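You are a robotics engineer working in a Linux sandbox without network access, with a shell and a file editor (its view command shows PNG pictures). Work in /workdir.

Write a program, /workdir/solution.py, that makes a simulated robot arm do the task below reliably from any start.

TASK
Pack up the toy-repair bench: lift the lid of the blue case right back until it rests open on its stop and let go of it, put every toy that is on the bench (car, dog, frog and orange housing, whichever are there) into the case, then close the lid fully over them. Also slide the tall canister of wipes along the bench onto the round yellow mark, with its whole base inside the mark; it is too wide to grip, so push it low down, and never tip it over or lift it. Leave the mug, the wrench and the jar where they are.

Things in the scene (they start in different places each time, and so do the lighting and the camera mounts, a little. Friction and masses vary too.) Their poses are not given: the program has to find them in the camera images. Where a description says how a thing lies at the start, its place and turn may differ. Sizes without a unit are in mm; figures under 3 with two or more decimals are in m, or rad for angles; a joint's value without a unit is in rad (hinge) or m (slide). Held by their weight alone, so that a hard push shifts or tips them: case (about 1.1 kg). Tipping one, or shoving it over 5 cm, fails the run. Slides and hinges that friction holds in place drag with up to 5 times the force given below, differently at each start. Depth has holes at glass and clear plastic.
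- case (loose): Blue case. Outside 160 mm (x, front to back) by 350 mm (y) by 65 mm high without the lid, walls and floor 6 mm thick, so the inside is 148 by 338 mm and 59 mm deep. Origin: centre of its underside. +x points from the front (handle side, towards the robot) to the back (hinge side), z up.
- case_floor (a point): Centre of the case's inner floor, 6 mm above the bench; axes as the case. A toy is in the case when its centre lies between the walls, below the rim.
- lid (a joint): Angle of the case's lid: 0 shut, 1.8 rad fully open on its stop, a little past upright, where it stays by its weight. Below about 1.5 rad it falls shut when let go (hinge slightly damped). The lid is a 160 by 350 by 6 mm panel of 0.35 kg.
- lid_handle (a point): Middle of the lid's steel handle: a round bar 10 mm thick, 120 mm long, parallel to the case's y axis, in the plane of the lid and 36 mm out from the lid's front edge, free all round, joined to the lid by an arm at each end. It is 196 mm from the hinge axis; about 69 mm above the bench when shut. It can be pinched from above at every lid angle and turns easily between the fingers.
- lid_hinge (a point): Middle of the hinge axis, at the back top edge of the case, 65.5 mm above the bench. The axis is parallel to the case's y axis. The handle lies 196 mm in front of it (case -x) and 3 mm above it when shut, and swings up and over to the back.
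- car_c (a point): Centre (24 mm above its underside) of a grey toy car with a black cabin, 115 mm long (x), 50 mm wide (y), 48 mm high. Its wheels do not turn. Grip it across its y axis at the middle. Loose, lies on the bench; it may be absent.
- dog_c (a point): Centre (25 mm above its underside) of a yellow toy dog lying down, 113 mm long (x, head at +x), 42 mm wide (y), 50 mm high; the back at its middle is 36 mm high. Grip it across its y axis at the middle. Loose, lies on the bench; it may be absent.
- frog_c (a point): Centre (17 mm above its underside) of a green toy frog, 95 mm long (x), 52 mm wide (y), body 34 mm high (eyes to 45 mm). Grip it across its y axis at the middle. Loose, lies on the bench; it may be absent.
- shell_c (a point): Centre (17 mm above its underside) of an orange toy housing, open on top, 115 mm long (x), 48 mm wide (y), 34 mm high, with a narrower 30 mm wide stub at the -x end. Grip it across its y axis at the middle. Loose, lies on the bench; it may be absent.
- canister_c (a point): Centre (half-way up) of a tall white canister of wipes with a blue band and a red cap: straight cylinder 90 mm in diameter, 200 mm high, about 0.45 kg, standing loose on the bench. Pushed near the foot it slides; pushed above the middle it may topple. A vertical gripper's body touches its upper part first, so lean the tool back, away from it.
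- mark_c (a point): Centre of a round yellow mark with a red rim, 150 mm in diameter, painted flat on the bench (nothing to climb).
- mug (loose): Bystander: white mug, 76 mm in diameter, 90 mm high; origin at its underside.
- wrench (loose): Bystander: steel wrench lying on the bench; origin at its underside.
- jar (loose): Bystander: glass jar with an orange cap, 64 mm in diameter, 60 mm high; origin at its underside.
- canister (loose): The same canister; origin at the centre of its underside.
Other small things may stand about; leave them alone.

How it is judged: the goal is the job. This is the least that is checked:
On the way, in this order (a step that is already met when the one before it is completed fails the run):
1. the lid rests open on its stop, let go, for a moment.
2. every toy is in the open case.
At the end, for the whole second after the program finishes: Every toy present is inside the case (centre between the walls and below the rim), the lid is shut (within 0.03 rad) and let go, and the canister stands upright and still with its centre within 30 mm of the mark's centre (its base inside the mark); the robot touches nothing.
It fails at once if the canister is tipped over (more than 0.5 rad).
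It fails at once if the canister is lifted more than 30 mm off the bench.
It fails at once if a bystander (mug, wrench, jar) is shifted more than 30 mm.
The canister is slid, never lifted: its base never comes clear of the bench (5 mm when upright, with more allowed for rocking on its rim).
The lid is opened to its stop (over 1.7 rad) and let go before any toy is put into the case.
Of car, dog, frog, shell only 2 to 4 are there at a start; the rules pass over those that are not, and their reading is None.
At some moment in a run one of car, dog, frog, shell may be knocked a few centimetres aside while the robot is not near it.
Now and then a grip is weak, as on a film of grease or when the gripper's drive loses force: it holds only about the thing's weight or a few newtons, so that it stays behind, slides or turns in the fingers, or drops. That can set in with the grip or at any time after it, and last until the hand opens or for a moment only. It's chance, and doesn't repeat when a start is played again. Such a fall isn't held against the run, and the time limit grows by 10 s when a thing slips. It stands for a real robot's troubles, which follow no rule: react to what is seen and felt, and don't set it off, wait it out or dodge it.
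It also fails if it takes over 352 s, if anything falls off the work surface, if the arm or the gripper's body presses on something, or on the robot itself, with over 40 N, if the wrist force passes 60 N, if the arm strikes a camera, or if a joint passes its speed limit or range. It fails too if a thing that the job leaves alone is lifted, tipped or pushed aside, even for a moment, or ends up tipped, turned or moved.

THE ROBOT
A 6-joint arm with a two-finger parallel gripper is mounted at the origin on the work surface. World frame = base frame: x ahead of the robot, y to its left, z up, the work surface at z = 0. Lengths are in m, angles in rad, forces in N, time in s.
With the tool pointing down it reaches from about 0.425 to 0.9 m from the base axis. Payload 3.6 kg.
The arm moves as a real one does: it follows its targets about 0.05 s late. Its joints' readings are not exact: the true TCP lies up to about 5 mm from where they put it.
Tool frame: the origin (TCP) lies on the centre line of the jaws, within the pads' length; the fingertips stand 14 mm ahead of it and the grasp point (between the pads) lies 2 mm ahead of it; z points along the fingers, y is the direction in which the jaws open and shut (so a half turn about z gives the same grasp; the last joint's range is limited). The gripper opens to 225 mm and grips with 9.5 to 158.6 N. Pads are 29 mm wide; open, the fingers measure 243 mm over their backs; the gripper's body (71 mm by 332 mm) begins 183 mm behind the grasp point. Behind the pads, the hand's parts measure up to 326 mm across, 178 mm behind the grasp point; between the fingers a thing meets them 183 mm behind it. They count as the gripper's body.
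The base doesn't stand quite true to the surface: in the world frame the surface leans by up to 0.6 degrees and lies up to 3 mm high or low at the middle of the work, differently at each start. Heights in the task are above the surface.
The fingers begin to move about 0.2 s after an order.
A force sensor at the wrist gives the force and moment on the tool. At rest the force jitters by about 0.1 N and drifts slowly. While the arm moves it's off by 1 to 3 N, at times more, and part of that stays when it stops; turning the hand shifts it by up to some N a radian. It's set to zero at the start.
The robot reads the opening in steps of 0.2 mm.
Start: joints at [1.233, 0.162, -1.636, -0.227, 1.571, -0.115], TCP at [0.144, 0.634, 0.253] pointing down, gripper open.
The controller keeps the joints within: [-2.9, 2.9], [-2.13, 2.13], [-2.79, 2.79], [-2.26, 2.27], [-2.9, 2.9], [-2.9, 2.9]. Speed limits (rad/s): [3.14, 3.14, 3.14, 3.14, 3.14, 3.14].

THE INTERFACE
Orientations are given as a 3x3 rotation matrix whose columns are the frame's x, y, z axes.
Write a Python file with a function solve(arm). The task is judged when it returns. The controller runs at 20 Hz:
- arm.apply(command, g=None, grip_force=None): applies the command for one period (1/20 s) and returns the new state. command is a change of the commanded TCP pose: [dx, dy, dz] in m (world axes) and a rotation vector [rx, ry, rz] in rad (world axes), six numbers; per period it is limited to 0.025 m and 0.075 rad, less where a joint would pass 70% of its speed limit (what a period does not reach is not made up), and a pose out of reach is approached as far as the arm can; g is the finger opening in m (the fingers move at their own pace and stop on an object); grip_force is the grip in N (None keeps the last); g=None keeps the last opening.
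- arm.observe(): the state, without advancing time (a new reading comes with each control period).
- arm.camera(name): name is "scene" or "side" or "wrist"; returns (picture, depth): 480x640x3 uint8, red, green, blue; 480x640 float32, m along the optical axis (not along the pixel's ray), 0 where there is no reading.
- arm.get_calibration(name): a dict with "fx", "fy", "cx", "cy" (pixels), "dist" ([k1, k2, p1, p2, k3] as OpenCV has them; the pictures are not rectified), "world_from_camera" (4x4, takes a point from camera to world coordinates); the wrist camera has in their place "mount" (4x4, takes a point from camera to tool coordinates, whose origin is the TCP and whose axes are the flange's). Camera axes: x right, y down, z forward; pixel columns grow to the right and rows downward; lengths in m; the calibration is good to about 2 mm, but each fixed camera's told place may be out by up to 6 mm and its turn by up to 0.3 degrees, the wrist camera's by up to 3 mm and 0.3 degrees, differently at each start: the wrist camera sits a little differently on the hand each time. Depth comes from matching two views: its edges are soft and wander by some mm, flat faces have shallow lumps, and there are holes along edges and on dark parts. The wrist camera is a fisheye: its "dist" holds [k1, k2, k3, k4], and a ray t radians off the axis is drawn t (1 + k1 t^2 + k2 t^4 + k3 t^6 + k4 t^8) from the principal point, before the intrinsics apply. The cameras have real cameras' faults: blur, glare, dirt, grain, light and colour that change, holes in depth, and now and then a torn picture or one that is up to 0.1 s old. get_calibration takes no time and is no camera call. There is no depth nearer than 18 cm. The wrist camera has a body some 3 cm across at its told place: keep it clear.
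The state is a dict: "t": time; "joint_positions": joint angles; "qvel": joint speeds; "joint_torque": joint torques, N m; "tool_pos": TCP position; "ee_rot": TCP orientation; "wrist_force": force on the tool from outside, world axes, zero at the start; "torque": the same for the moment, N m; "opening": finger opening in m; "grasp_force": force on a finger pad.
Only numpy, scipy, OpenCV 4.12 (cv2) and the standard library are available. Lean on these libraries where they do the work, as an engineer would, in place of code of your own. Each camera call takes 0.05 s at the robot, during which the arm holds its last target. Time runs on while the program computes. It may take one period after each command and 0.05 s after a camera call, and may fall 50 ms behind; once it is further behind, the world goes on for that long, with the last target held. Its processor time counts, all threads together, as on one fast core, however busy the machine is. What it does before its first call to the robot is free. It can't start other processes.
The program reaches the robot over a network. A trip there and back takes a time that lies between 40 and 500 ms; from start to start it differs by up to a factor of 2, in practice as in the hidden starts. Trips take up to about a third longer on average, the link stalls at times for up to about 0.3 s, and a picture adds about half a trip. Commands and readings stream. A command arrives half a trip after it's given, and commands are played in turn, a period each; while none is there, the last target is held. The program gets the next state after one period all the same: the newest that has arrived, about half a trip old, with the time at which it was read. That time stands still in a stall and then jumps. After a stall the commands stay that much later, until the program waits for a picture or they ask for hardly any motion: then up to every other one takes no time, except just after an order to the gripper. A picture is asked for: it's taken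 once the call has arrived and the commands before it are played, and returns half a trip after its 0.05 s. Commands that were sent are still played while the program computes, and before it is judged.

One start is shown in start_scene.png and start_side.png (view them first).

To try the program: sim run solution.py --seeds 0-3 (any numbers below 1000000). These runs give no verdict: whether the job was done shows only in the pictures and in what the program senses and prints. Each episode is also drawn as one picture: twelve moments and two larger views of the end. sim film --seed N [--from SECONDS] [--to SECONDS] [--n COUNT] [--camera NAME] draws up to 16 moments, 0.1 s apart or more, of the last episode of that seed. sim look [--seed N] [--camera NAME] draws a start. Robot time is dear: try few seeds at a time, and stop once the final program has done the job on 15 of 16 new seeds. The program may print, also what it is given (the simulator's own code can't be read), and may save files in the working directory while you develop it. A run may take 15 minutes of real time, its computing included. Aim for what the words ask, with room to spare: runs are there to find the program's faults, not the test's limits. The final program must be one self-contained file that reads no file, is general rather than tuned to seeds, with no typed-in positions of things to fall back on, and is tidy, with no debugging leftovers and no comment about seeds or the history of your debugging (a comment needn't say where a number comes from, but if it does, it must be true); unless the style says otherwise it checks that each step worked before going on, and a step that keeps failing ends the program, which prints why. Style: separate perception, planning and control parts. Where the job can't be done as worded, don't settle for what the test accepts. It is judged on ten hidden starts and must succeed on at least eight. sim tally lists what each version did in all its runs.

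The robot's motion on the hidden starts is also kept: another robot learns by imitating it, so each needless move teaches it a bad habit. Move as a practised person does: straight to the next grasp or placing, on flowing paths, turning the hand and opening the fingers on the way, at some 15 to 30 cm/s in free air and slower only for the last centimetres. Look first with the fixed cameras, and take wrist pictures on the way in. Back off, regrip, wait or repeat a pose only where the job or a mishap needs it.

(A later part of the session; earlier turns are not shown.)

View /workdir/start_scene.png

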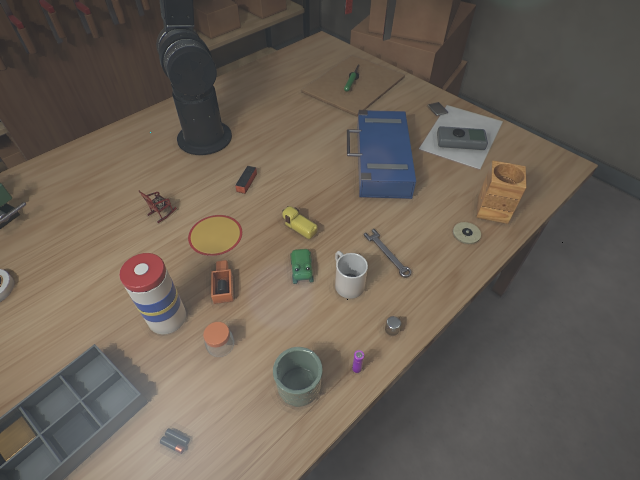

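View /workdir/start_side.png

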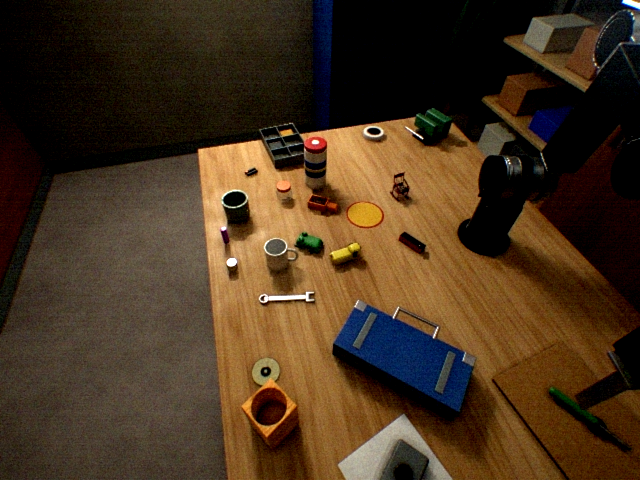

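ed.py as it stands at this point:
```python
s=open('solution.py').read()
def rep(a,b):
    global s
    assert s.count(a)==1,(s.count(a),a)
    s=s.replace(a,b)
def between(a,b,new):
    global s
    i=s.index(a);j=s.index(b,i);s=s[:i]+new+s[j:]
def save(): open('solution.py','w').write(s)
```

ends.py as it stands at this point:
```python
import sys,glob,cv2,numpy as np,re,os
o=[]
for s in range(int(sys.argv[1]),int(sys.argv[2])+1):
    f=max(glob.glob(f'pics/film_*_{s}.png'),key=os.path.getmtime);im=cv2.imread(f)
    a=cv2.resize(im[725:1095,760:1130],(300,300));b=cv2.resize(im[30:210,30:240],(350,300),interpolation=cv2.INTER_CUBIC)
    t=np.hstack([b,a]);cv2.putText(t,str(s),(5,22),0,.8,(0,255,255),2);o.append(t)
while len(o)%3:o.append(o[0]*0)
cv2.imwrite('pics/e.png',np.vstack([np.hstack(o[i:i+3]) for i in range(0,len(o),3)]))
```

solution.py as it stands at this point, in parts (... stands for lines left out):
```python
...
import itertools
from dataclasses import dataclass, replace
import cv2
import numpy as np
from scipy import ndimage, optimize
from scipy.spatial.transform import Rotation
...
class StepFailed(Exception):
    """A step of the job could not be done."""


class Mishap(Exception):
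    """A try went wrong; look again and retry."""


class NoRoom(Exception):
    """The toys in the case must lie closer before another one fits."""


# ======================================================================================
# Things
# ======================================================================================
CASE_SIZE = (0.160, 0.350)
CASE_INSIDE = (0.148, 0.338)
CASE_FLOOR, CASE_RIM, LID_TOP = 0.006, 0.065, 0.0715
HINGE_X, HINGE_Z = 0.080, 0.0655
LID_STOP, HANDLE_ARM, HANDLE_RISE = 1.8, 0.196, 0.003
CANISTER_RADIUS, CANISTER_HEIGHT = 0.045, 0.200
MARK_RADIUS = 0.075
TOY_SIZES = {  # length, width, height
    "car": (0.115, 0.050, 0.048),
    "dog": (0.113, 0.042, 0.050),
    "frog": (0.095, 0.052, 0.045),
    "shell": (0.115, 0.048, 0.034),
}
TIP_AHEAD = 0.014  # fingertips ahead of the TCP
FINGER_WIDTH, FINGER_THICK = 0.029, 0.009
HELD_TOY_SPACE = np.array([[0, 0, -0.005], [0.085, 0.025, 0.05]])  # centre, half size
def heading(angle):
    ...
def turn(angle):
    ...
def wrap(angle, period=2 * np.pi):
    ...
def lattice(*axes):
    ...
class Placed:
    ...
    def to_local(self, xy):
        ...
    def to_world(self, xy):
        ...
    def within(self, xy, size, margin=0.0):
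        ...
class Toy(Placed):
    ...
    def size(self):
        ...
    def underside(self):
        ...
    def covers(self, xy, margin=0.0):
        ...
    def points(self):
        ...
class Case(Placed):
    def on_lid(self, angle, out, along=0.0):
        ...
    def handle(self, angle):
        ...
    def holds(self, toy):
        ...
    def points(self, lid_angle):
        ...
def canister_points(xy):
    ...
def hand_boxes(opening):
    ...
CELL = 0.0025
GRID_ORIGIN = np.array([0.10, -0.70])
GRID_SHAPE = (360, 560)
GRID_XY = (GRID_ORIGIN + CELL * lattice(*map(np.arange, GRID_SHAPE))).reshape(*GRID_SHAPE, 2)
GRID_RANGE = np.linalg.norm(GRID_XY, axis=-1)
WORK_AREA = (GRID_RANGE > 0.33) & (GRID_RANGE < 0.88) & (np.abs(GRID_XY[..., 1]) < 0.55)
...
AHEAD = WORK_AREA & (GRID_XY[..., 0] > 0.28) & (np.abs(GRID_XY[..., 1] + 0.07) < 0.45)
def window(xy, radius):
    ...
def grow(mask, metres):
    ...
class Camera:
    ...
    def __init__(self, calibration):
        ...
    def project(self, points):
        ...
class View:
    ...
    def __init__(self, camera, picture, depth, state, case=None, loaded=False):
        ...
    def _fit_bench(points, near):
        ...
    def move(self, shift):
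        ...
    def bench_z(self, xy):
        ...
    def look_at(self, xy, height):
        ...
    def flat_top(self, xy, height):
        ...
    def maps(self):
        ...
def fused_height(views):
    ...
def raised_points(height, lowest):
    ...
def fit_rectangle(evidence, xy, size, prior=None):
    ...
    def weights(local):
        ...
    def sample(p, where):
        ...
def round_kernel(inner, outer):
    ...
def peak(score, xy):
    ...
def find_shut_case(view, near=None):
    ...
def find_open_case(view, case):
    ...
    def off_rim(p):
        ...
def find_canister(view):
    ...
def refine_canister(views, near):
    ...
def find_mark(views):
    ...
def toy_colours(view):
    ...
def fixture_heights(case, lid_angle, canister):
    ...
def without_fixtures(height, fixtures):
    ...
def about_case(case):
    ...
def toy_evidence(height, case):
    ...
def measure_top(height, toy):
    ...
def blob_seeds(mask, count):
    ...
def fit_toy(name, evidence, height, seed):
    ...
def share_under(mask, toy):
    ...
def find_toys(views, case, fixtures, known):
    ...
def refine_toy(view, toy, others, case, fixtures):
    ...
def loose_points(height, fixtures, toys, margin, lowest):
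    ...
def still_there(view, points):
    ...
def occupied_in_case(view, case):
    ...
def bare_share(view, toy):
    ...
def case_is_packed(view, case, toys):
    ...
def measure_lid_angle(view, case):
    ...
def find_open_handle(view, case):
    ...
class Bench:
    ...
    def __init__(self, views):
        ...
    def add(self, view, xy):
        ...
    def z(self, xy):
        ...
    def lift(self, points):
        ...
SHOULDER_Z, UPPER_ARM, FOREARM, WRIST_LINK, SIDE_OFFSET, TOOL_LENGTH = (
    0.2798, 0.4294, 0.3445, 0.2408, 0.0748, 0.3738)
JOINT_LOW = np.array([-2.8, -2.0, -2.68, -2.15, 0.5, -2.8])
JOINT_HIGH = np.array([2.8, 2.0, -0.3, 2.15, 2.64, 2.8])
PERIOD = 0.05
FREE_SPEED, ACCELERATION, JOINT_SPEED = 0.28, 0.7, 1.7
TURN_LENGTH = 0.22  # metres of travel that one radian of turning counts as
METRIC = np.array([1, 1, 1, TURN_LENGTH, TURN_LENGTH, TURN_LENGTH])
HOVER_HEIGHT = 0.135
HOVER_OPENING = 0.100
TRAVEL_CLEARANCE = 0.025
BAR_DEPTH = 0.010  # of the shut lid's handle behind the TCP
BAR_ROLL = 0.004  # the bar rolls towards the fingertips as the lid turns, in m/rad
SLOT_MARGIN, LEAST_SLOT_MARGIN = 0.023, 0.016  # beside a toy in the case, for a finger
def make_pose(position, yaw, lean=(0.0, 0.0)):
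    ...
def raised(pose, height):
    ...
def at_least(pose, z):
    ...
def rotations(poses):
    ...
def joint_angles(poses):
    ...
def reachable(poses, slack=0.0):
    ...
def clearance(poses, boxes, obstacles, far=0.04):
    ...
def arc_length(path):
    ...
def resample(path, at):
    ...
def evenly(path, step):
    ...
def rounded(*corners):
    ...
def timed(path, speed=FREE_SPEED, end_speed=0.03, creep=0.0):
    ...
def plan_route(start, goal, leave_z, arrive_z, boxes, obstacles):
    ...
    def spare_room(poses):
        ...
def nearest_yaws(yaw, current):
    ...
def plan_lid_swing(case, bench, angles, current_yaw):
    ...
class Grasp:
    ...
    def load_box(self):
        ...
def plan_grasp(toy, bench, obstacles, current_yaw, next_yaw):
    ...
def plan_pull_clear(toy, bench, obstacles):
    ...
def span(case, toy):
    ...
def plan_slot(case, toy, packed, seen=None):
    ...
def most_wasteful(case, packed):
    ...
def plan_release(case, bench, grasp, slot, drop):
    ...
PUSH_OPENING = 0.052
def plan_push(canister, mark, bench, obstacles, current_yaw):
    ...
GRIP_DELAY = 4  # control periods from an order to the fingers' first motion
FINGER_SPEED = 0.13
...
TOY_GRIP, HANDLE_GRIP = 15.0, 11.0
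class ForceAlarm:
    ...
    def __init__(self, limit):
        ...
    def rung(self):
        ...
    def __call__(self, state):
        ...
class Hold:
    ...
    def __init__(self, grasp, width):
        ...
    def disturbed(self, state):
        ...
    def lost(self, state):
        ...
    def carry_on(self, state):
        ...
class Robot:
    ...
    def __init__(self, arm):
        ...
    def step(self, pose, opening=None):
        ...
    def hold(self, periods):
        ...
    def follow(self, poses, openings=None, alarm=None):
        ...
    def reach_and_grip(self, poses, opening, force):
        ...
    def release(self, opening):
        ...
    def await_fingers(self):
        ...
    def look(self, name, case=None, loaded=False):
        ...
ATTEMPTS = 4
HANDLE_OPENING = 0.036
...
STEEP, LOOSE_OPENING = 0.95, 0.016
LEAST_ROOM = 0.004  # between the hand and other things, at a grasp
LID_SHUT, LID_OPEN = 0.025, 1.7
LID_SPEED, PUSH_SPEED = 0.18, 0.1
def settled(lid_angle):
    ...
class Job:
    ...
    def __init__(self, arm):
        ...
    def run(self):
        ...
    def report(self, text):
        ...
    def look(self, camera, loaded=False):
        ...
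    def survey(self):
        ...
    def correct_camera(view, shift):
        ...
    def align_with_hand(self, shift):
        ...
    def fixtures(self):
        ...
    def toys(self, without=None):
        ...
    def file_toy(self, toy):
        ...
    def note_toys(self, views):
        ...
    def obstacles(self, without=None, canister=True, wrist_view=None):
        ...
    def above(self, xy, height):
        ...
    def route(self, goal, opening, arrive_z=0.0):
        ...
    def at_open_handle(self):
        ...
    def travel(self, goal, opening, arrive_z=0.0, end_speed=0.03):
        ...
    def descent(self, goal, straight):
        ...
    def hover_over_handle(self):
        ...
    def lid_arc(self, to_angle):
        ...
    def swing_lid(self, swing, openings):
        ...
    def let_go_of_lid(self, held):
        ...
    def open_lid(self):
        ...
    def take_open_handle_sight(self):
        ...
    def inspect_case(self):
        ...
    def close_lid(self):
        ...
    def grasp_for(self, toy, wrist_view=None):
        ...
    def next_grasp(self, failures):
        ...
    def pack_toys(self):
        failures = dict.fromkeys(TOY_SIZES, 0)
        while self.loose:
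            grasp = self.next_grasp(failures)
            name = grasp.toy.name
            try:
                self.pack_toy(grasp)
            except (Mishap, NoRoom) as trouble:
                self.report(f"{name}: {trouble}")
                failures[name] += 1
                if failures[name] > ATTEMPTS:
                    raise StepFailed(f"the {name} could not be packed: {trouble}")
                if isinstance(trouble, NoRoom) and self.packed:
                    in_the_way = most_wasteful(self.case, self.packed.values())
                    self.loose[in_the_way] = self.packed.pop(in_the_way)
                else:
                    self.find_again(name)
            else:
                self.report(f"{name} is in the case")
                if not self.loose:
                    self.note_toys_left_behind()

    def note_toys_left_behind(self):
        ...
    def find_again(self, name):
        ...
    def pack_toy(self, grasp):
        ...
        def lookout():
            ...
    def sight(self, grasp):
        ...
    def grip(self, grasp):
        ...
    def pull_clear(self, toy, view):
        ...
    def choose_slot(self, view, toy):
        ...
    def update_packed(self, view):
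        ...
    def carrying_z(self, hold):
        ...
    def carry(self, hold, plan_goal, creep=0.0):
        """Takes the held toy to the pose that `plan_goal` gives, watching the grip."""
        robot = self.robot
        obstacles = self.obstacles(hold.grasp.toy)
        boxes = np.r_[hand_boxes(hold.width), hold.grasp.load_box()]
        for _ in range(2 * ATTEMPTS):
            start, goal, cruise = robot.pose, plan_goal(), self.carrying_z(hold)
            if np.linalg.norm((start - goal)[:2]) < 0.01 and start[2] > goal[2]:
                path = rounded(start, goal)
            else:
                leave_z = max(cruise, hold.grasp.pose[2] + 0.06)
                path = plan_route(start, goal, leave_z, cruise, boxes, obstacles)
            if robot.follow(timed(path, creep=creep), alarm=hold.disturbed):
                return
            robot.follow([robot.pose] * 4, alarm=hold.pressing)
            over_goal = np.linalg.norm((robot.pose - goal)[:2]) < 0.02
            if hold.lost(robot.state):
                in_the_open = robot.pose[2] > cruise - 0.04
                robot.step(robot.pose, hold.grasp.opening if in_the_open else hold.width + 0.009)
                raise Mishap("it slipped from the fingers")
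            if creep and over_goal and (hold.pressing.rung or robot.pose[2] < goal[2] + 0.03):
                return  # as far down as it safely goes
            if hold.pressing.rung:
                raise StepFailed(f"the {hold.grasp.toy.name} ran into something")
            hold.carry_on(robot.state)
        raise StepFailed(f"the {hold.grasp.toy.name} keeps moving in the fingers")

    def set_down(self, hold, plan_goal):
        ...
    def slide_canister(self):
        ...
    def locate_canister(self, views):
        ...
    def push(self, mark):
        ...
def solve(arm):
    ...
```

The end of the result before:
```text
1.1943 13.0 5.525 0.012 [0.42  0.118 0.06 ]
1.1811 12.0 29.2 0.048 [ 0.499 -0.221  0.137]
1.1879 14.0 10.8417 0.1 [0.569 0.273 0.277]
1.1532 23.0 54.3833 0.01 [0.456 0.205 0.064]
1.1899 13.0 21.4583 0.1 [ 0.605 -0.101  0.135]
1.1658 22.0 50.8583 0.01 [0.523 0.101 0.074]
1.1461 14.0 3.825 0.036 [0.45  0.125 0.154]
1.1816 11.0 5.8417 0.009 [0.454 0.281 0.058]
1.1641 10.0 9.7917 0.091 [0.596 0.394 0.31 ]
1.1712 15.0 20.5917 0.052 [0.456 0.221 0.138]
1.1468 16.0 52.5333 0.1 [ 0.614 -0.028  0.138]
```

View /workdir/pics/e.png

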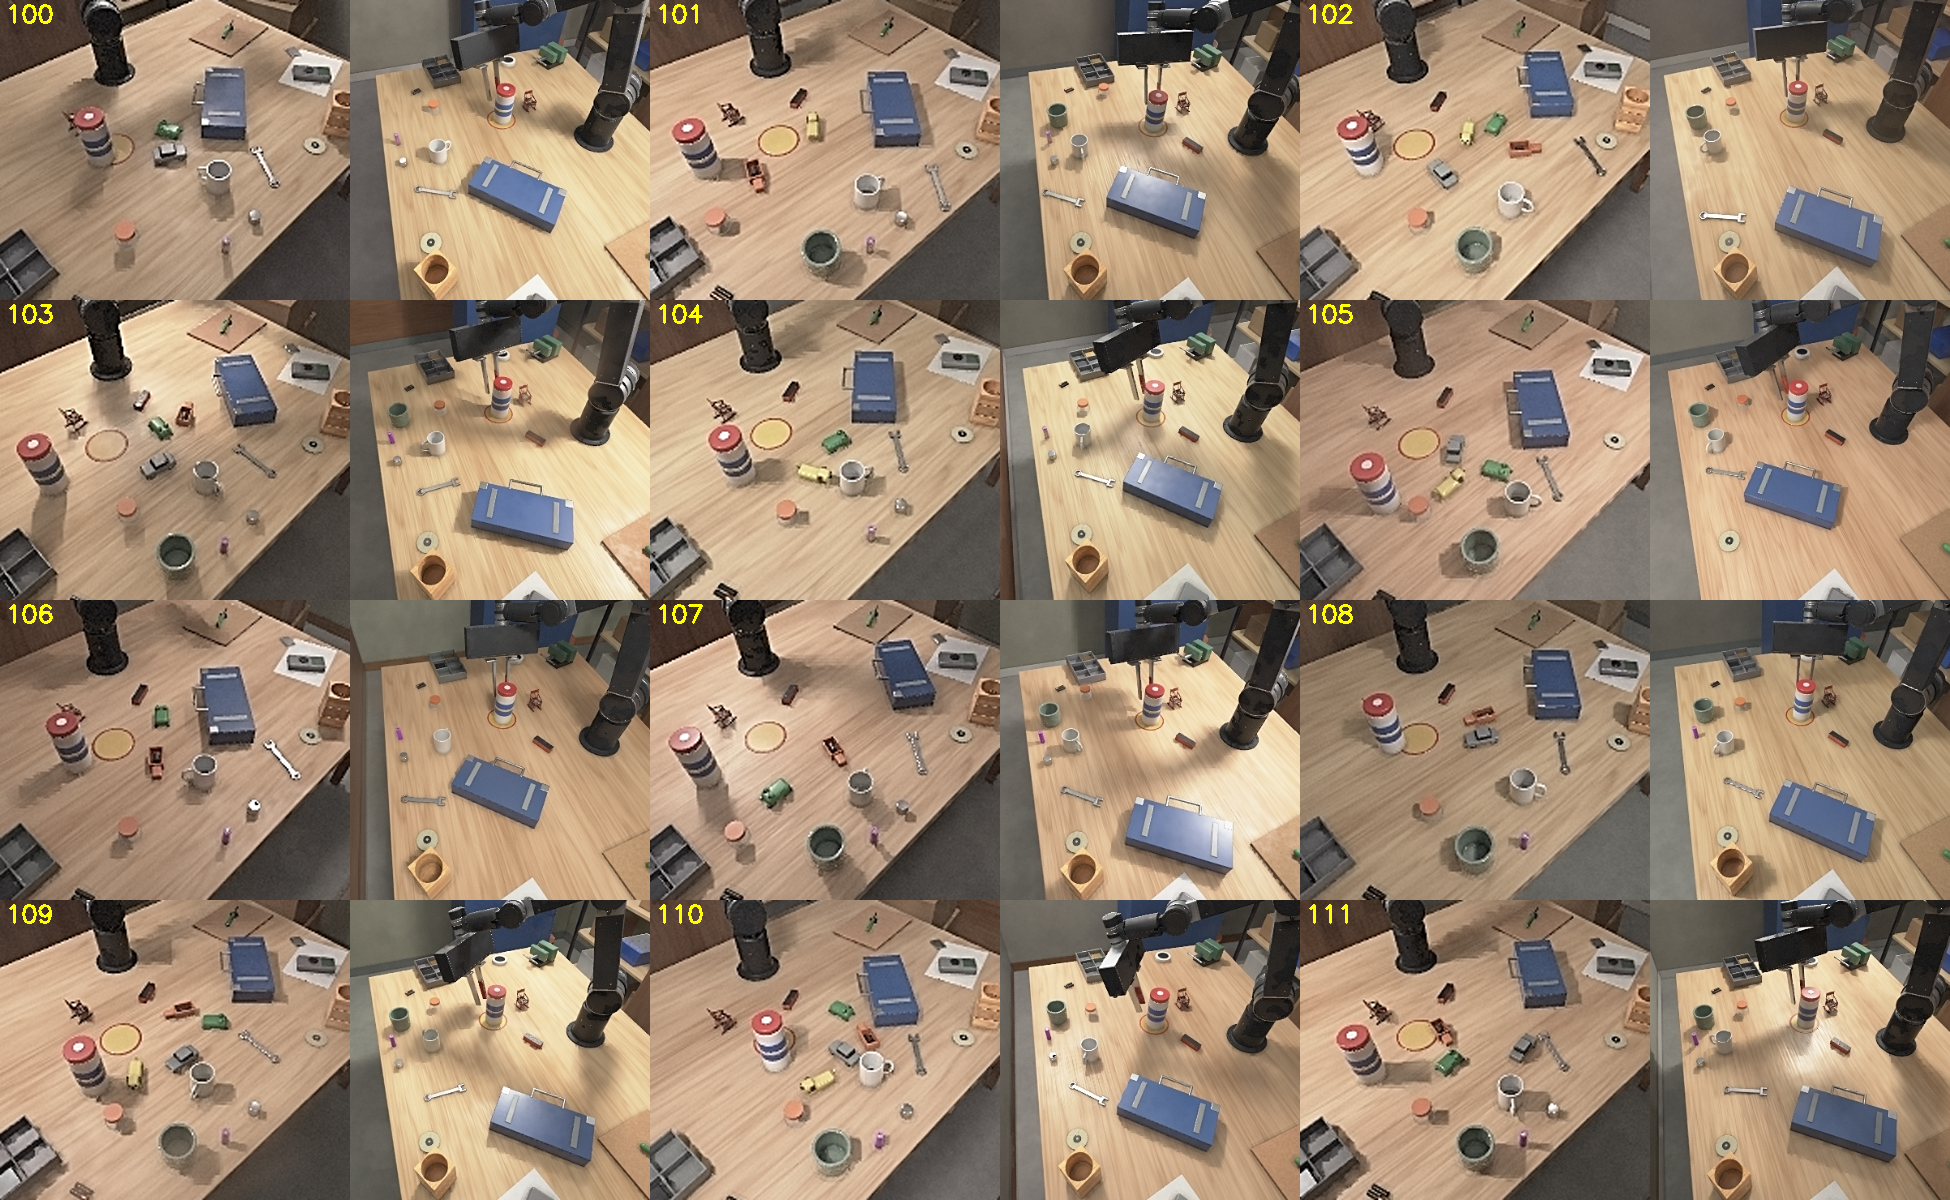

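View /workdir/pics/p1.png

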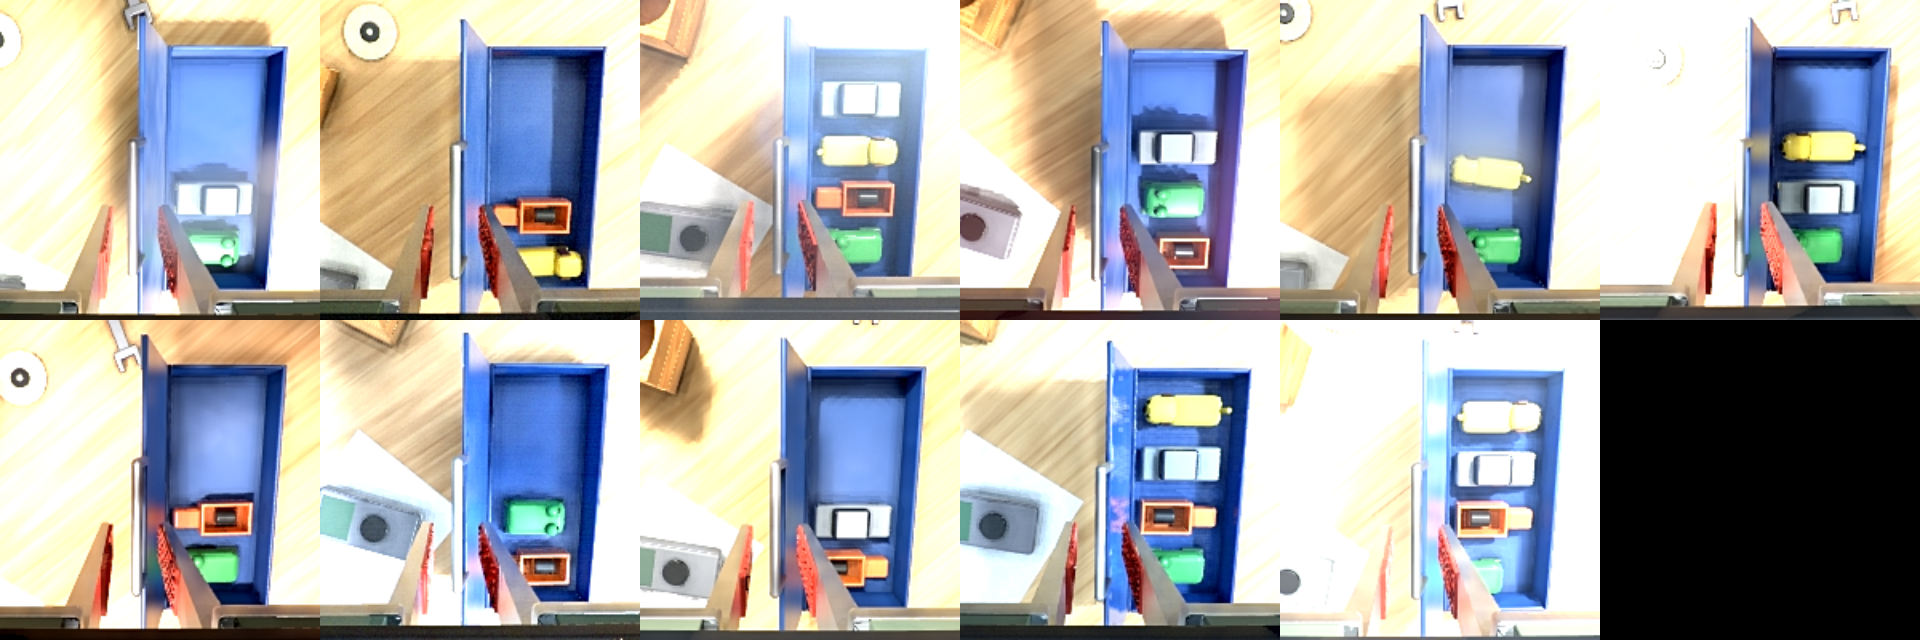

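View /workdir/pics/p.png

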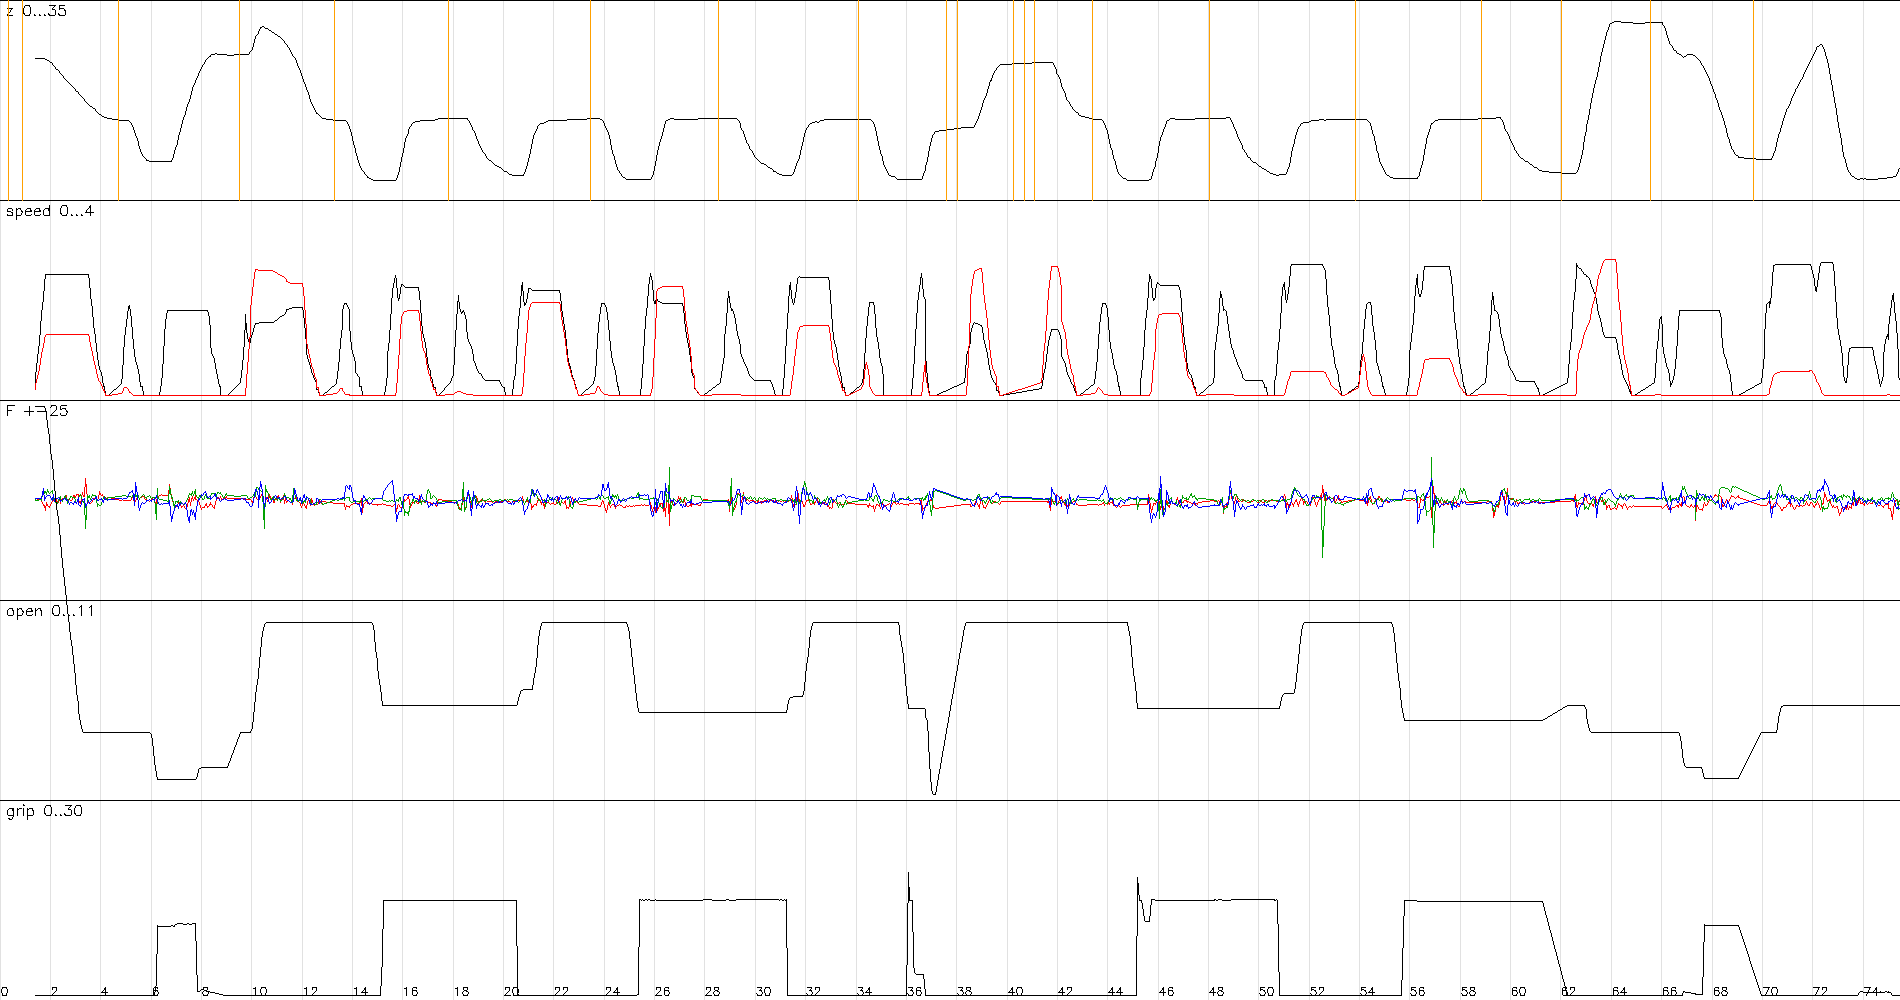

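```bash
cd /workdir; cat > edit13.py <<'E'
from ed import *
rep('''class NoRoom(Exception):''','''class LeftBehind(Mishap):
    """The toy slipped out as it was lifted, so it lies about where it did."""


class NoRoom(Mishap):''')
rep('except (Mishap, NoRoom) as trouble:','except Mishap as trouble:')
rep('''                else:
                    self.find_again(name)''','''                elif not isinstance(trouble, LeftBehind):
                    self.find_again(name)''')
rep('''                raise Mishap("it slipped from the fingers")''','''                if not creep and np.linalg.norm((robot.pose - hold.grasp.pose)[:2]) < 0.08:
                    raise LeftBehind("it slipped from the fingers as it was lifted")
                raise Mishap("it slipped from the fingers")''')
rep('''        """Takes the held toy to the pose that `plan_goal` gives, watching the grip."""''','''        """Takes the held toy to the pose that `plan_goal` gives, watching the grip.

        With `creep` the toy is being set down, and may touch before the goal is reached.
        """''')
save()
E
python3 edit13.py; python3 - <<'E'
import ast,re
src=open('/workdir/solution.py').read();t=ast.parse(src)
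names=[n.name for n in ast.walk(t) if isinstance(n,(ast.FunctionDef,ast.ClassDef))]+re.findall(r'\b[A-Z][A-Z_]{2,}\b',src)
print('unused',[n for n in set(names) if len(re.findall(r'\b'+n+r'\b',src))<2]);print('longest line',max(map(len,src.splitlines())))
E
grep -n "#" solution.py | grep -v "====" | cut -c1-170; sim run solution.py --seeds 200-215 | grep -v "drawn\|is in the case\|printed"; sim tally | tail -2; python3 ends.py 200 215
```

View /workdir/pics/e.png

```text
unused ['MORPH_GRADIENT', '__call__', 'MORPH_CLOSE', 'INTER_NEAREST', 'MARK_RADIUS', 'solve', 'BORDER_CONSTANT', 'INTER_LINEAR']
longest line 113
36:# Things
46:TOY_SIZES = {  # length, width, height
53:TIP_AHEAD = 0.014  # fingertips ahead of the TCP
55:HELD_TOY_SPACE = np.array([[0, 0, -0.005], [0.085, 0.025, 0.05]])  # centre, half size
95:    top: float  # height of its highest part above the bench
96:    endwise: bool = False  # described with its x axis across it, for a grip on its two ends
165:# Perception
174:# Toys are looked for ahead of the robot; tools of a toy's size and colour lie out at the sides.
235:        if case:  # its floor is easily taken for the bench
240:        # Pixels on a jump in depth float between the two surfaces.
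280:        seen, _ = self.look_at(xy, height - 0.004)  # half the band down: near and far edges alike
498:    # Only on or against the case can a toy reach higher than its own height.
556:    # Glare or shade can hide a colour: a clear outline that is left over is a toy too.
565:        outline, score = fit_toy("frog", evidence, height, seed)  # the shortest: it fits within them all
580:    if toy.name == "shell":  # open on top: fill its hollow
598:    # Tall things get a berth: a jar's glass has no depth, and is wider than its cap.
645:    face = LID_TOP - HINGE_Z if middle < 1 else 0.0  # its top when low, its underside when steep
685:# Planning
695:TURN_LENGTH = 0.22  # metres of travel that one radian of turning counts as
701:BAR_DEPTH = 0.010  # of the shut lid's handle behind the TCP
702:BAR_ROLL = 0.004  # the bar rolls towards the fingertips as the lid turns, in m/rad
703:SLOT_MARGIN, LEAST_SLOT_MARGIN = 0.023, 0.016  # beside a toy in the case, for a finger
863:    # Of two equal turns, take the one towards the middle of the last joint's range.
877:    offset: float  # of the fingers from the toy's middle, along the tool's x axis
878:    pitch: float  # of the tool about the jaws' axis
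879:    above_underside: float  # height of the TCP above the toy's underside
880:    room: float  # least clearance of the hand
1030:# Control
1033:GRIP_DELAY = 4  # control periods from an order to the fingers' first motion
1035:# Light grips, so that a held thing gives way before the wrist force gets high.
1063:        self.drop = 0.003  # how far above the floor to let go
1151:            self.hold(3)  # the arm lags, and a picture may be a little old
1158:# The job
1163:# Pinched near upright, the lid turns a small error in height into a shove on the case.
1164:# Above STEEP the bar therefore runs loose between the fingers.
1166:LEAST_ROOM = 0.004  # between the hand and other things, at a grasp
1181:        self.late_views = []  # taken with the toys off the bench
1183:        self.loose, self.packed = {}, {}  # toys by name
1200:    # ---- what is where ----
1270:    # ---- moving about ----
1297:    # ---- the lid ----
1329:        if not settled(angle):  # get clear of it, and give it time to fall one way or the other
1401:    # ---- the toys ----
1415:            # A toy that is in the case's way comes before the rest.
1483:        # Toys may have moved in the case: look in from over its front wall.
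1578:                return  # as far down as it safely goes
1585:        # The end is slow: should the toy drop out, the fingers must stop before they land on it.
1593:    # ---- the canister ----
seed 200: ran (70.22 s, 1.49 s of it while the program computed)
  peaks (forces smoothed over 0.04 s; joint_speed as a share of its limit): {'wrist_N': 10.4, 'joint_speed': 0.41}
    [  0.6 s] toys on the bench: car, dog, frog, shell
    [  8.3 s] lid at 1.84 rad
    [ 61.3 s] lid at 0.00 rad
    [ 61.3 s] canister 151 mm from the mark's centre
    [ 68.8 s] canister 8 mm from the mark's centre
    [ 68.8 s] the job is done
seed 201: ran (69.88 s, 1.55 s of it while the program computed)
  peaks (forces smoothed over 0.04 s; joint_speed as a share of its limit): {'wrist_N': 9.89, 'joint_speed': 0.49}
    [  0.6 s] toys on the bench: car, dog, frog, shell
    [  8.6 s] lid at 1.82 rad
    [ 61.6 s] lid at 0.01 rad
    [ 61.6 s] canister 78 mm from the mark's centre
    [ 68.5 s] canister 2 mm from the mark's centre
    [ 68.5 s] the job is done
seed 202: ran (75.1 s, 1.75 s of it while the program computed)
  peaks (forces smoothed over 0.04 s; joint_speed as a share of its limit): {'wrist_N': 10.12, 'joint_speed': 0.42}
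    [  0.6 s] toys on the bench: car, dog, frog, shell
    [  8.7 s] lid at 1.84 rad
    [ 47.4 s] car: it slipped from the fingers as it was lifted
    [ 64.3 s] lid at 0.01 rad
    [ 64.3 s] canister 276 mm from the mark's centre
    [ 73.7 s] canister 6 mm from the mark's centre
    [ 73.7 s] the job is done
seed 203: ran (62.63 s, 1.46 s of it while the program computed)
  peaks (forces smoothed over 0.04 s; joint_speed as a share of its limit): {'wrist_N': 10.31, 'joint_speed': 0.46}
    [  0.7 s] toys on the bench: car, dog, frog
    [  8.7 s] lid at 1.85 rad
    [ 51.3 s] lid at 0.01 rad
    [ 51.3 s] canister 285 mm from the mark's centre
    [ 61.2 s] canister 5 mm from the mark's centre
    [ 61.2 s] the job is done
seed 204: ran (58.1 s, 1.39 s of it while the program computed)
  peaks (forces smoothed over 0.04 s; joint_speed as a share of its limit): {'wrist_N': 8.39, 'joint_speed': 0.42}
    [  0.8 s] toys on the bench: car, frog, shell
    [  9.4 s] lid at 1.83 rad
    [ 49.2 s] lid at 0.00 rad
    [ 49.2 s] canister 170 mm from the mark's centre
    [ 56.7 s] canister 6 mm from the mark's centre
    [ 56.7 s] the job is done
seed 205: ran (56.45 s, 1.38 s of it while the program computed)
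  peaks (forces smoothed over 0.04 s; joint_speed as a share of its limit): {'wrist_N': 10.2, 'joint_speed': 0.42}
    [  0.7 s] toys on the bench: dog, frog, shell
    [  9.4 s] lid at 1.82 rad
    [ 48.0 s] lid at 0.01 rad
    [ 48.0 s] canister 130 mm from the mark's centre
    [ 55.0 s] canister 7 mm from the mark's centre
    [ 55.0 s] the job is done
seed 206: ran (47.4 s, 1.14 s of it while the program computed)
  peaks (forces smoothed over 0.04 s; joint_speed as a share of its limit): {'wrist_N': 14.13, 'joint_speed': 0.41}
    [  0.6 s] toys on the bench: frog, shell
    [  9.0 s] lid at 1.80 rad
    [ 38.4 s] lid at -0.00 rad
    [ 38.4 s] canister 183 mm from the mark's centre
    [ 46.0 s] canister 6 mm from the mark's centre
    [ 46.0 s] the job is done
seed 207: ran (63.8 s, 1.48 s of it while the program computed)
  peaks (forces smoothed over 0.04 s; joint_speed as a share of its limit): {'wrist_N': 9.12, 'joint_speed': 0.41}
    [  0.8 s] toys on the bench: car, dog, shell
    [  9.5 s] lid at 1.79 rad
    [ 37.7 s] dog: it slipped from the fingers as it was lifted
    [ 55.2 s] lid at 0.00 rad
    [ 55.2 s] canister 121 mm from the mark's centre
    [ 62.4 s] canister 7 mm from the mark's centre
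    [ 62.4 s] the job is done
seed 208: ran (59.38 s, 1.43 s of it while the program computed)
  peaks (forces smoothed over 0.04 s; joint_speed as a share of its limit): {'wrist_N': 24.53, 'joint_speed': 0.44}
    [  0.6 s] toys on the bench: car, dog, shell
    [  9.2 s] lid at 1.86 rad
    [ 24.9 s] dog: it slipped from the fingers as it was lifted
    [ 51.4 s] lid at -0.00 rad
    [ 51.4 s] canister 135 mm from the mark's centre
    [ 58.0 s] canister 8 mm from the mark's centre
    [ 58.0 s] the job is done
seed 209: ran (72.31 s, 1.56 s of it while the program computed)
  peaks (forces smoothed over 0.04 s; joint_speed as a share of its limit): {'wrist_N': 8.0, 'joint_speed': 0.41}
    [  0.5 s] toys on the bench: car, dog, frog, shell
    [  8.3 s] lid at 1.80 rad
    [ 63.2 s] lid at 0.01 rad
    [ 63.2 s] canister 154 mm from the mark's centre
    [ 70.9 s] canister 3 mm from the mark's centre
    [ 70.9 s] the job is done
seed 210: ran (71.56 s, 1.59 s of it while the program computed)
  peaks (forces smoothed over 0.04 s; joint_speed as a share of its limit): {'wrist_N': 9.71, 'joint_speed': 0.42}
    [  0.9 s] toys on the bench: car, dog, frog, shell
    [  9.8 s] lid at 1.87 rad
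    [ 62.0 s] lid at 0.00 rad
    [ 62.0 s] canister 197 mm from the mark's centre
    [ 70.1 s] canister 9 mm from the mark's centre
    [ 70.1 s] the job is done
seed 211: ran (62.35 s, 1.3 s of it while the program computed)
  peaks (forces smoothed over 0.04 s; joint_speed as a share of its limit): {'wrist_N': 8.97, 'joint_speed': 0.4}
    [  0.8 s] toys on the bench: car, dog, frog
    [  9.5 s] lid at 1.86 rad
    [ 52.9 s] lid at -0.00 rad
    [ 52.9 s] canister 195 mm from the mark's centre
    [ 60.9 s] canister 3 mm from the mark's centre
    [ 60.9 s] the job is done
seed 212: ran (49.56 s, 1.12 s of it while the program computed)
  peaks (forces smoothed over 0.04 s; joint_speed as a share of its limit): {'wrist_N': 6.8, 'joint_speed': 0.44}
    [  0.6 s] toys on the bench: frog, shell
    [  8.9 s] lid at 1.86 rad
    [ 36.5 s] lid at -0.01 rad
    [ 36.5 s] canister 209 mm from the mark's centre
    [ 43.0 s] canister 150 mm from the mark's centre
    [ 48.2 s] canister 2 mm from the mark's centre
    [ 48.2 s] the job is done
seed 213: ran (67.17 s, 1.59 s of it while the program computed)
  peaks (forces smoothed over 0.04 s; joint_speed as a share of its limit): {'wrist_N': 22.67, 'joint_speed': 0.41}
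    [  0.7 s] toys on the bench: car, dog, frog, shell
    [  9.3 s] lid at 1.86 rad
    [ 59.0 s] lid at 0.00 rad
    [ 59.0 s] canister 158 mm from the mark's centre
    [ 65.8 s] canister 8 mm from the mark's centre
    [ 65.8 s] the job is done
seed 214: ran (60.78 s, 1.38 s of it while the program computed)
  peaks (forces smoothed over 0.04 s; joint_speed as a share of its limit): {'wrist_N': 22.22, 'joint_speed': 0.42}
    [  0.7 s] toys on the bench: car, dog, shell
    [  9.8 s] lid at 1.84 rad
    [ 50.7 s] lid at 0.00 rad
    [ 50.7 s] canister 268 mm from the mark's centre
    [ 59.4 s] canister 4 mm from the mark's centre
    [ 59.4 s] the job is done
seed 215: ran (59.08 s, 1.33 s of it while the program computed)
  peaks (forces smoothed over 0.04 s; joint_speed as a share of its limit): {'wrist_N': 10.04, 'joint_speed': 0.41}
    [  0.6 s] toys on the bench: car, dog, frog
    [  8.8 s] lid at 1.80 rad
    [ 49.9 s] lid at -0.00 rad
    [ 49.9 s] canister 176 mm from the mark's centre
    [ 57.7 s] canister 4 mm from the mark's centre
    [ 57.7 s] the job is done
16 run
version 11, dev.py: 12 runs, on seeds 100-111; peak wrist force 24 N, highest fall 1 mm, largest shift of a thing to be left alone 0 mm
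version 12, solution.py as it stands: 16 runs, on seeds 200-215; peak wrist force 24 N, highest fall 1 mm, largest shift of a thing to be left alone 0 mm
```

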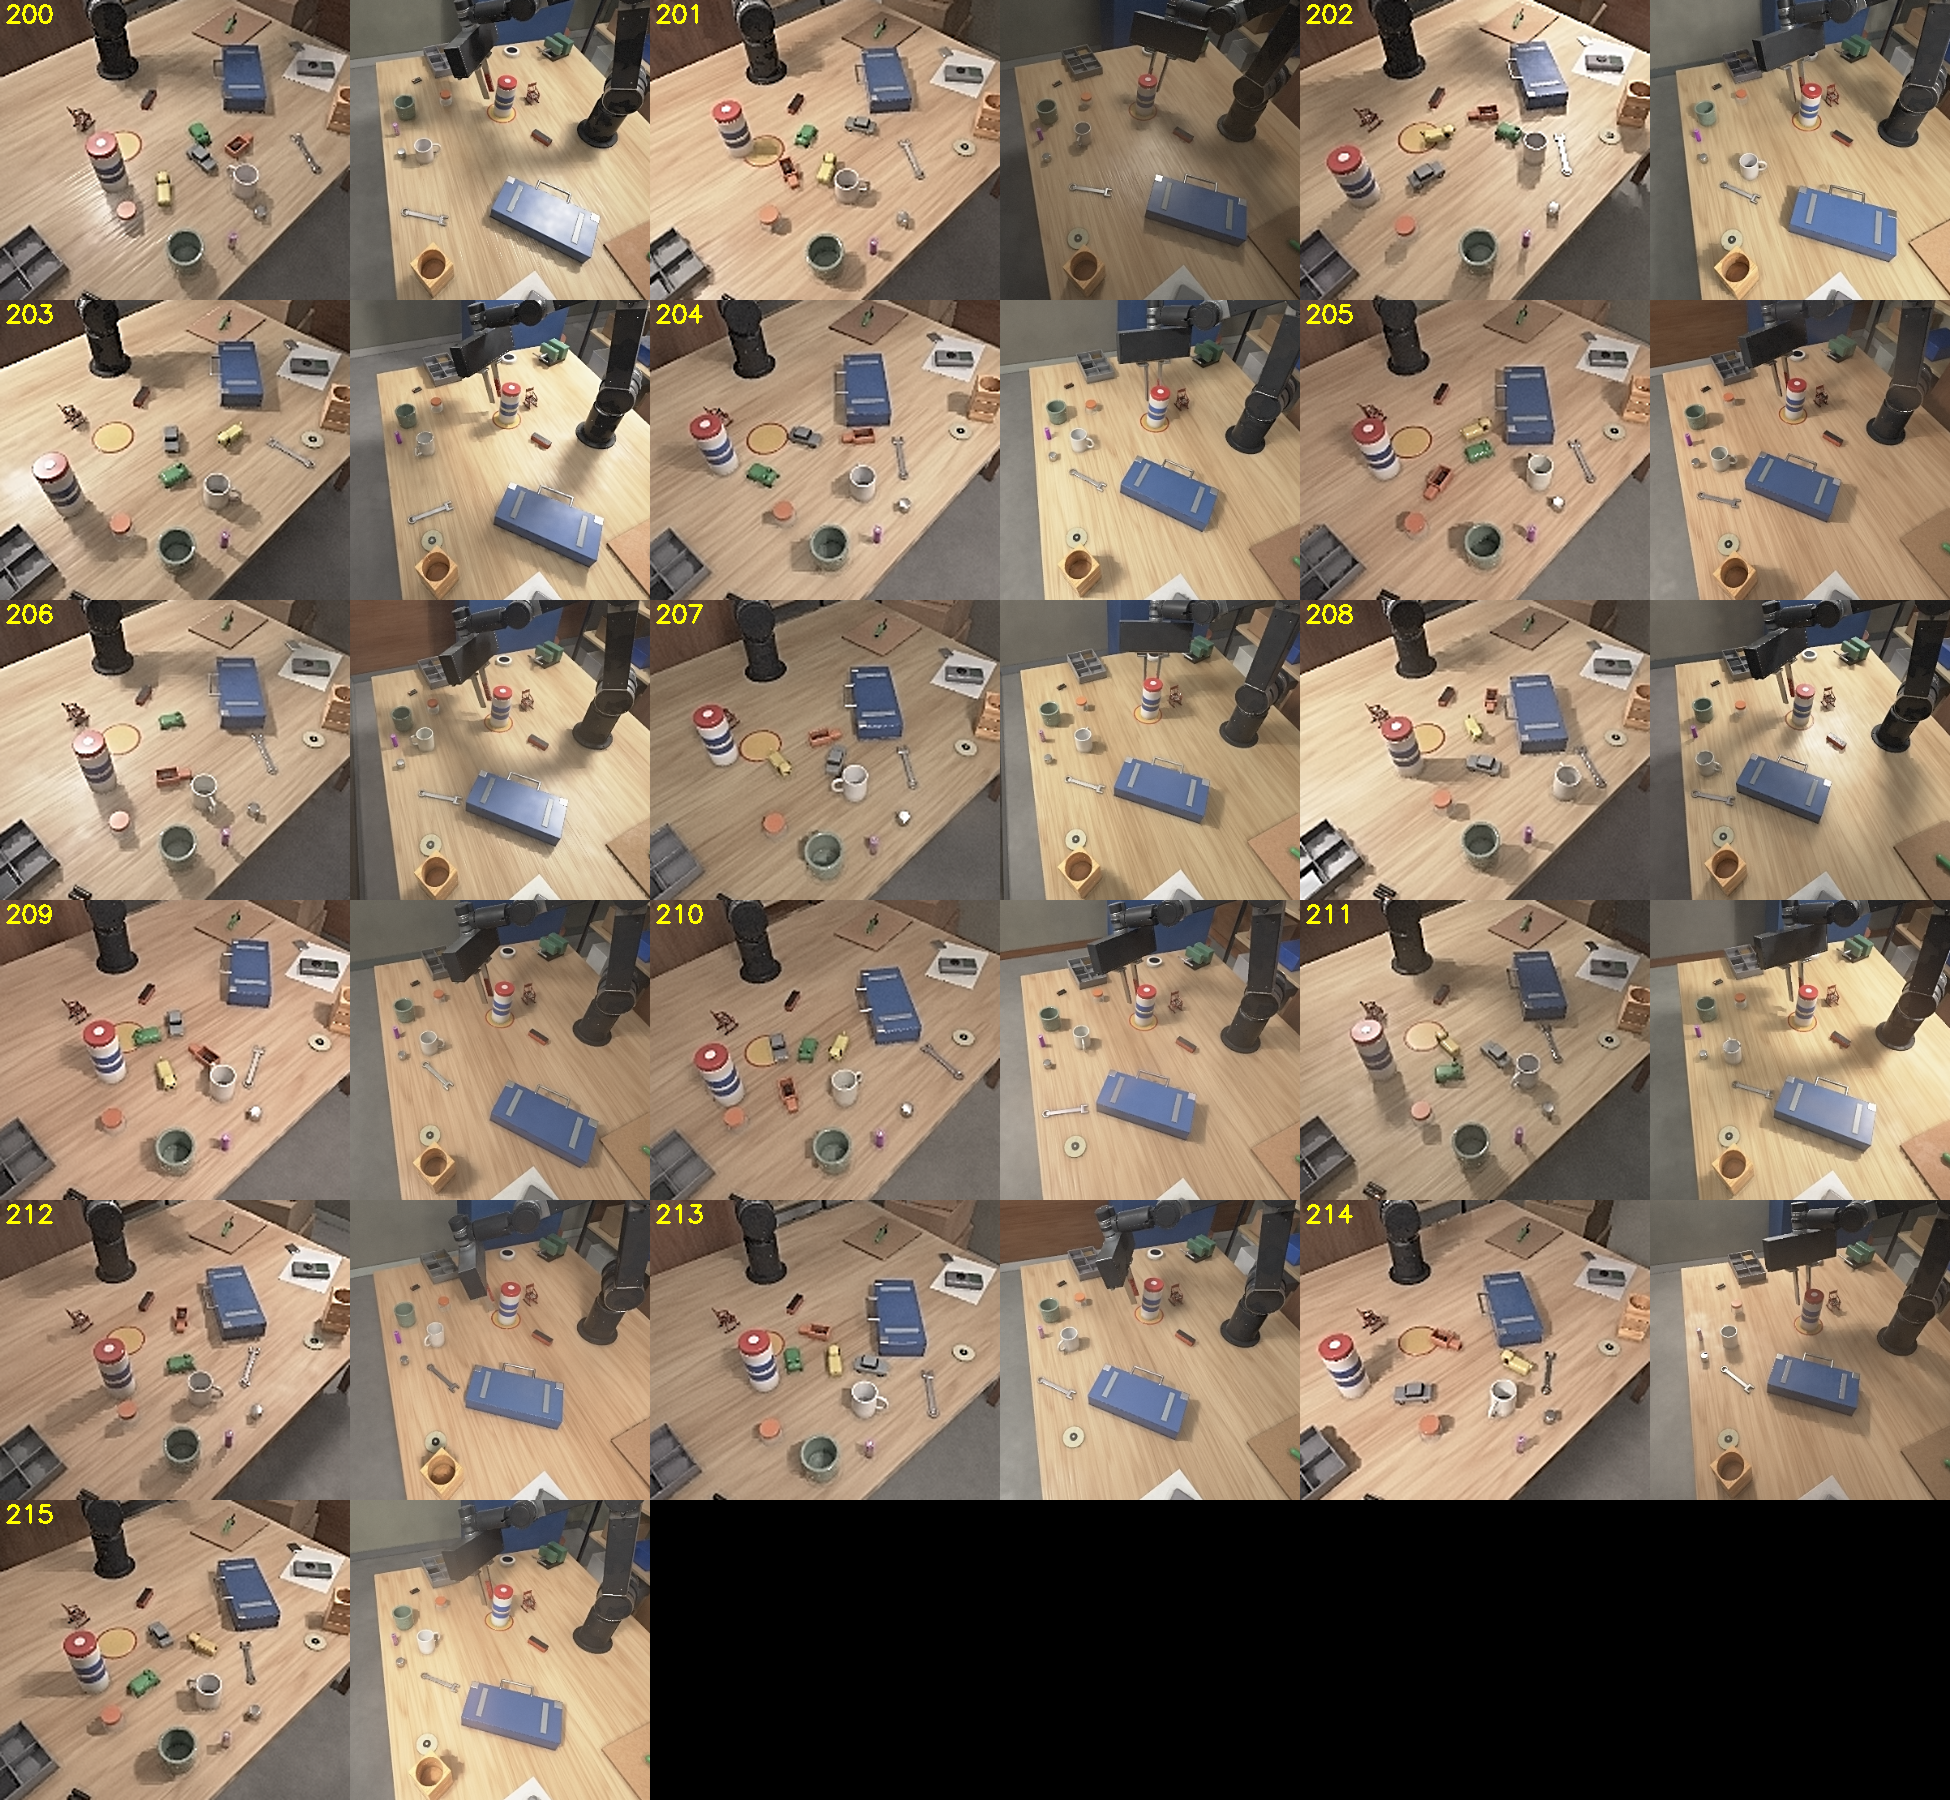

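```bash
cd /workdir && sim tally | tail -40; grep -nE "^import|^from|open\(|seed|np\.save|imwrite" solution.py; wc -l solution.py
```

```text
version 1, grab.py: 12 runs, on seeds 0-11; peak wrist force 0 N, highest fall 0 mm, largest shift of a thing to be left alone 0 mm
version 2, explore.py: 1 runs, on seeds 2; peak wrist force 9 N, highest fall 0 mm, largest shift of a thing to be left alone 0 mm
version 3, dev.py: 1 runs, on seeds 2; peak wrist force 22 N, highest fall 1 mm, largest shift of a thing to be left alone 0 mm
version 4, dev.py: 8 runs, on seeds 20-27; peak wrist force 32 N, highest fall 7 mm, largest shift of a thing to be left alone 0 mm
version 5, dev.py: 4 runs, on seeds 23-26; peak wrist force 70 N, highest fall 1 mm, largest shift of a thing to be left alone 0 mm
version 6, dev.py: 4 runs, on seeds 23-26; peak wrist force 26 N, highest fall 1 mm, largest shift of a thing to be left alone 0 mm
version 7, dev.py: 6 runs, on seeds 30-35; peak wrist force 27 N, highest fall 49 mm, largest shift of a thing to be left alone 0 mm
version 8, dev.py: 8 runs, on seeds 40-47; peak wrist force 62 N, highest fall 82 mm, largest shift of a thing to be left alone 8 mm
version 9, dev.py: 6 runs, on seeds 41-42,44-47; peak wrist force 62 N, highest fall 79 mm, largest shift of a thing to be left alone 12 mm
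version 10, dev.py: 3 runs, on seeds 42,44,47; peak wrist force 28 N, highest fall 81 mm, largest shift of a thing to be left alone 0 mm
version 11, dev.py: 12 runs, on seeds 100-111; peak wrist force 24 N, highest fall 1 mm, largest shift of a thing to be left alone 0 mm
version 12, solution.py as it stands: 16 runs, on seeds 200-215; peak wrist force 24 N, highest fall 1 mm, largest shift of a thing to be left alone 0 mm
8:import itertools
9:from dataclasses import dataclass, replace
11:import cv2
12:import numpy as np
13:from scipy import ndimage, optimize
14:from scipy.spatial.transform import Rotation
510:def blob_seeds(mask, count):
515:        seed, amount = peak(density, xy)
518:        density[np.linalg.norm(xy - seed, axis=-1) < 0.07] = 0
519:        yield seed, amount
522:def fit_toy(name, evidence, height, seed):
523:    """The toy's outline fitted near the seed, and how well it fits."""
524:    part = window(seed, 0.11)
525:    pose, score = fit_rectangle(evidence[part], GRID_XY[part], TOY_SIZES[name], seed)
551:        for seed, _ in blob_seeds(own, 3):
552:            toy, score = fit_toy(name, tinted, height, seed)
560:    for seed, amount in blob_seeds((evidence > 0) & area, 4):
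562:                 if name not in toys and (name in known or not case.within(seed, CASE_SIZE))]
565:        outline, score = fit_toy("frog", evidence, height, seed)  # the shortest: it fits within them all
567:            name = min(names, key=lambda n: (np.linalg.norm(known[n].xy - seed) if n in known else 1)
1642 solution.py
```

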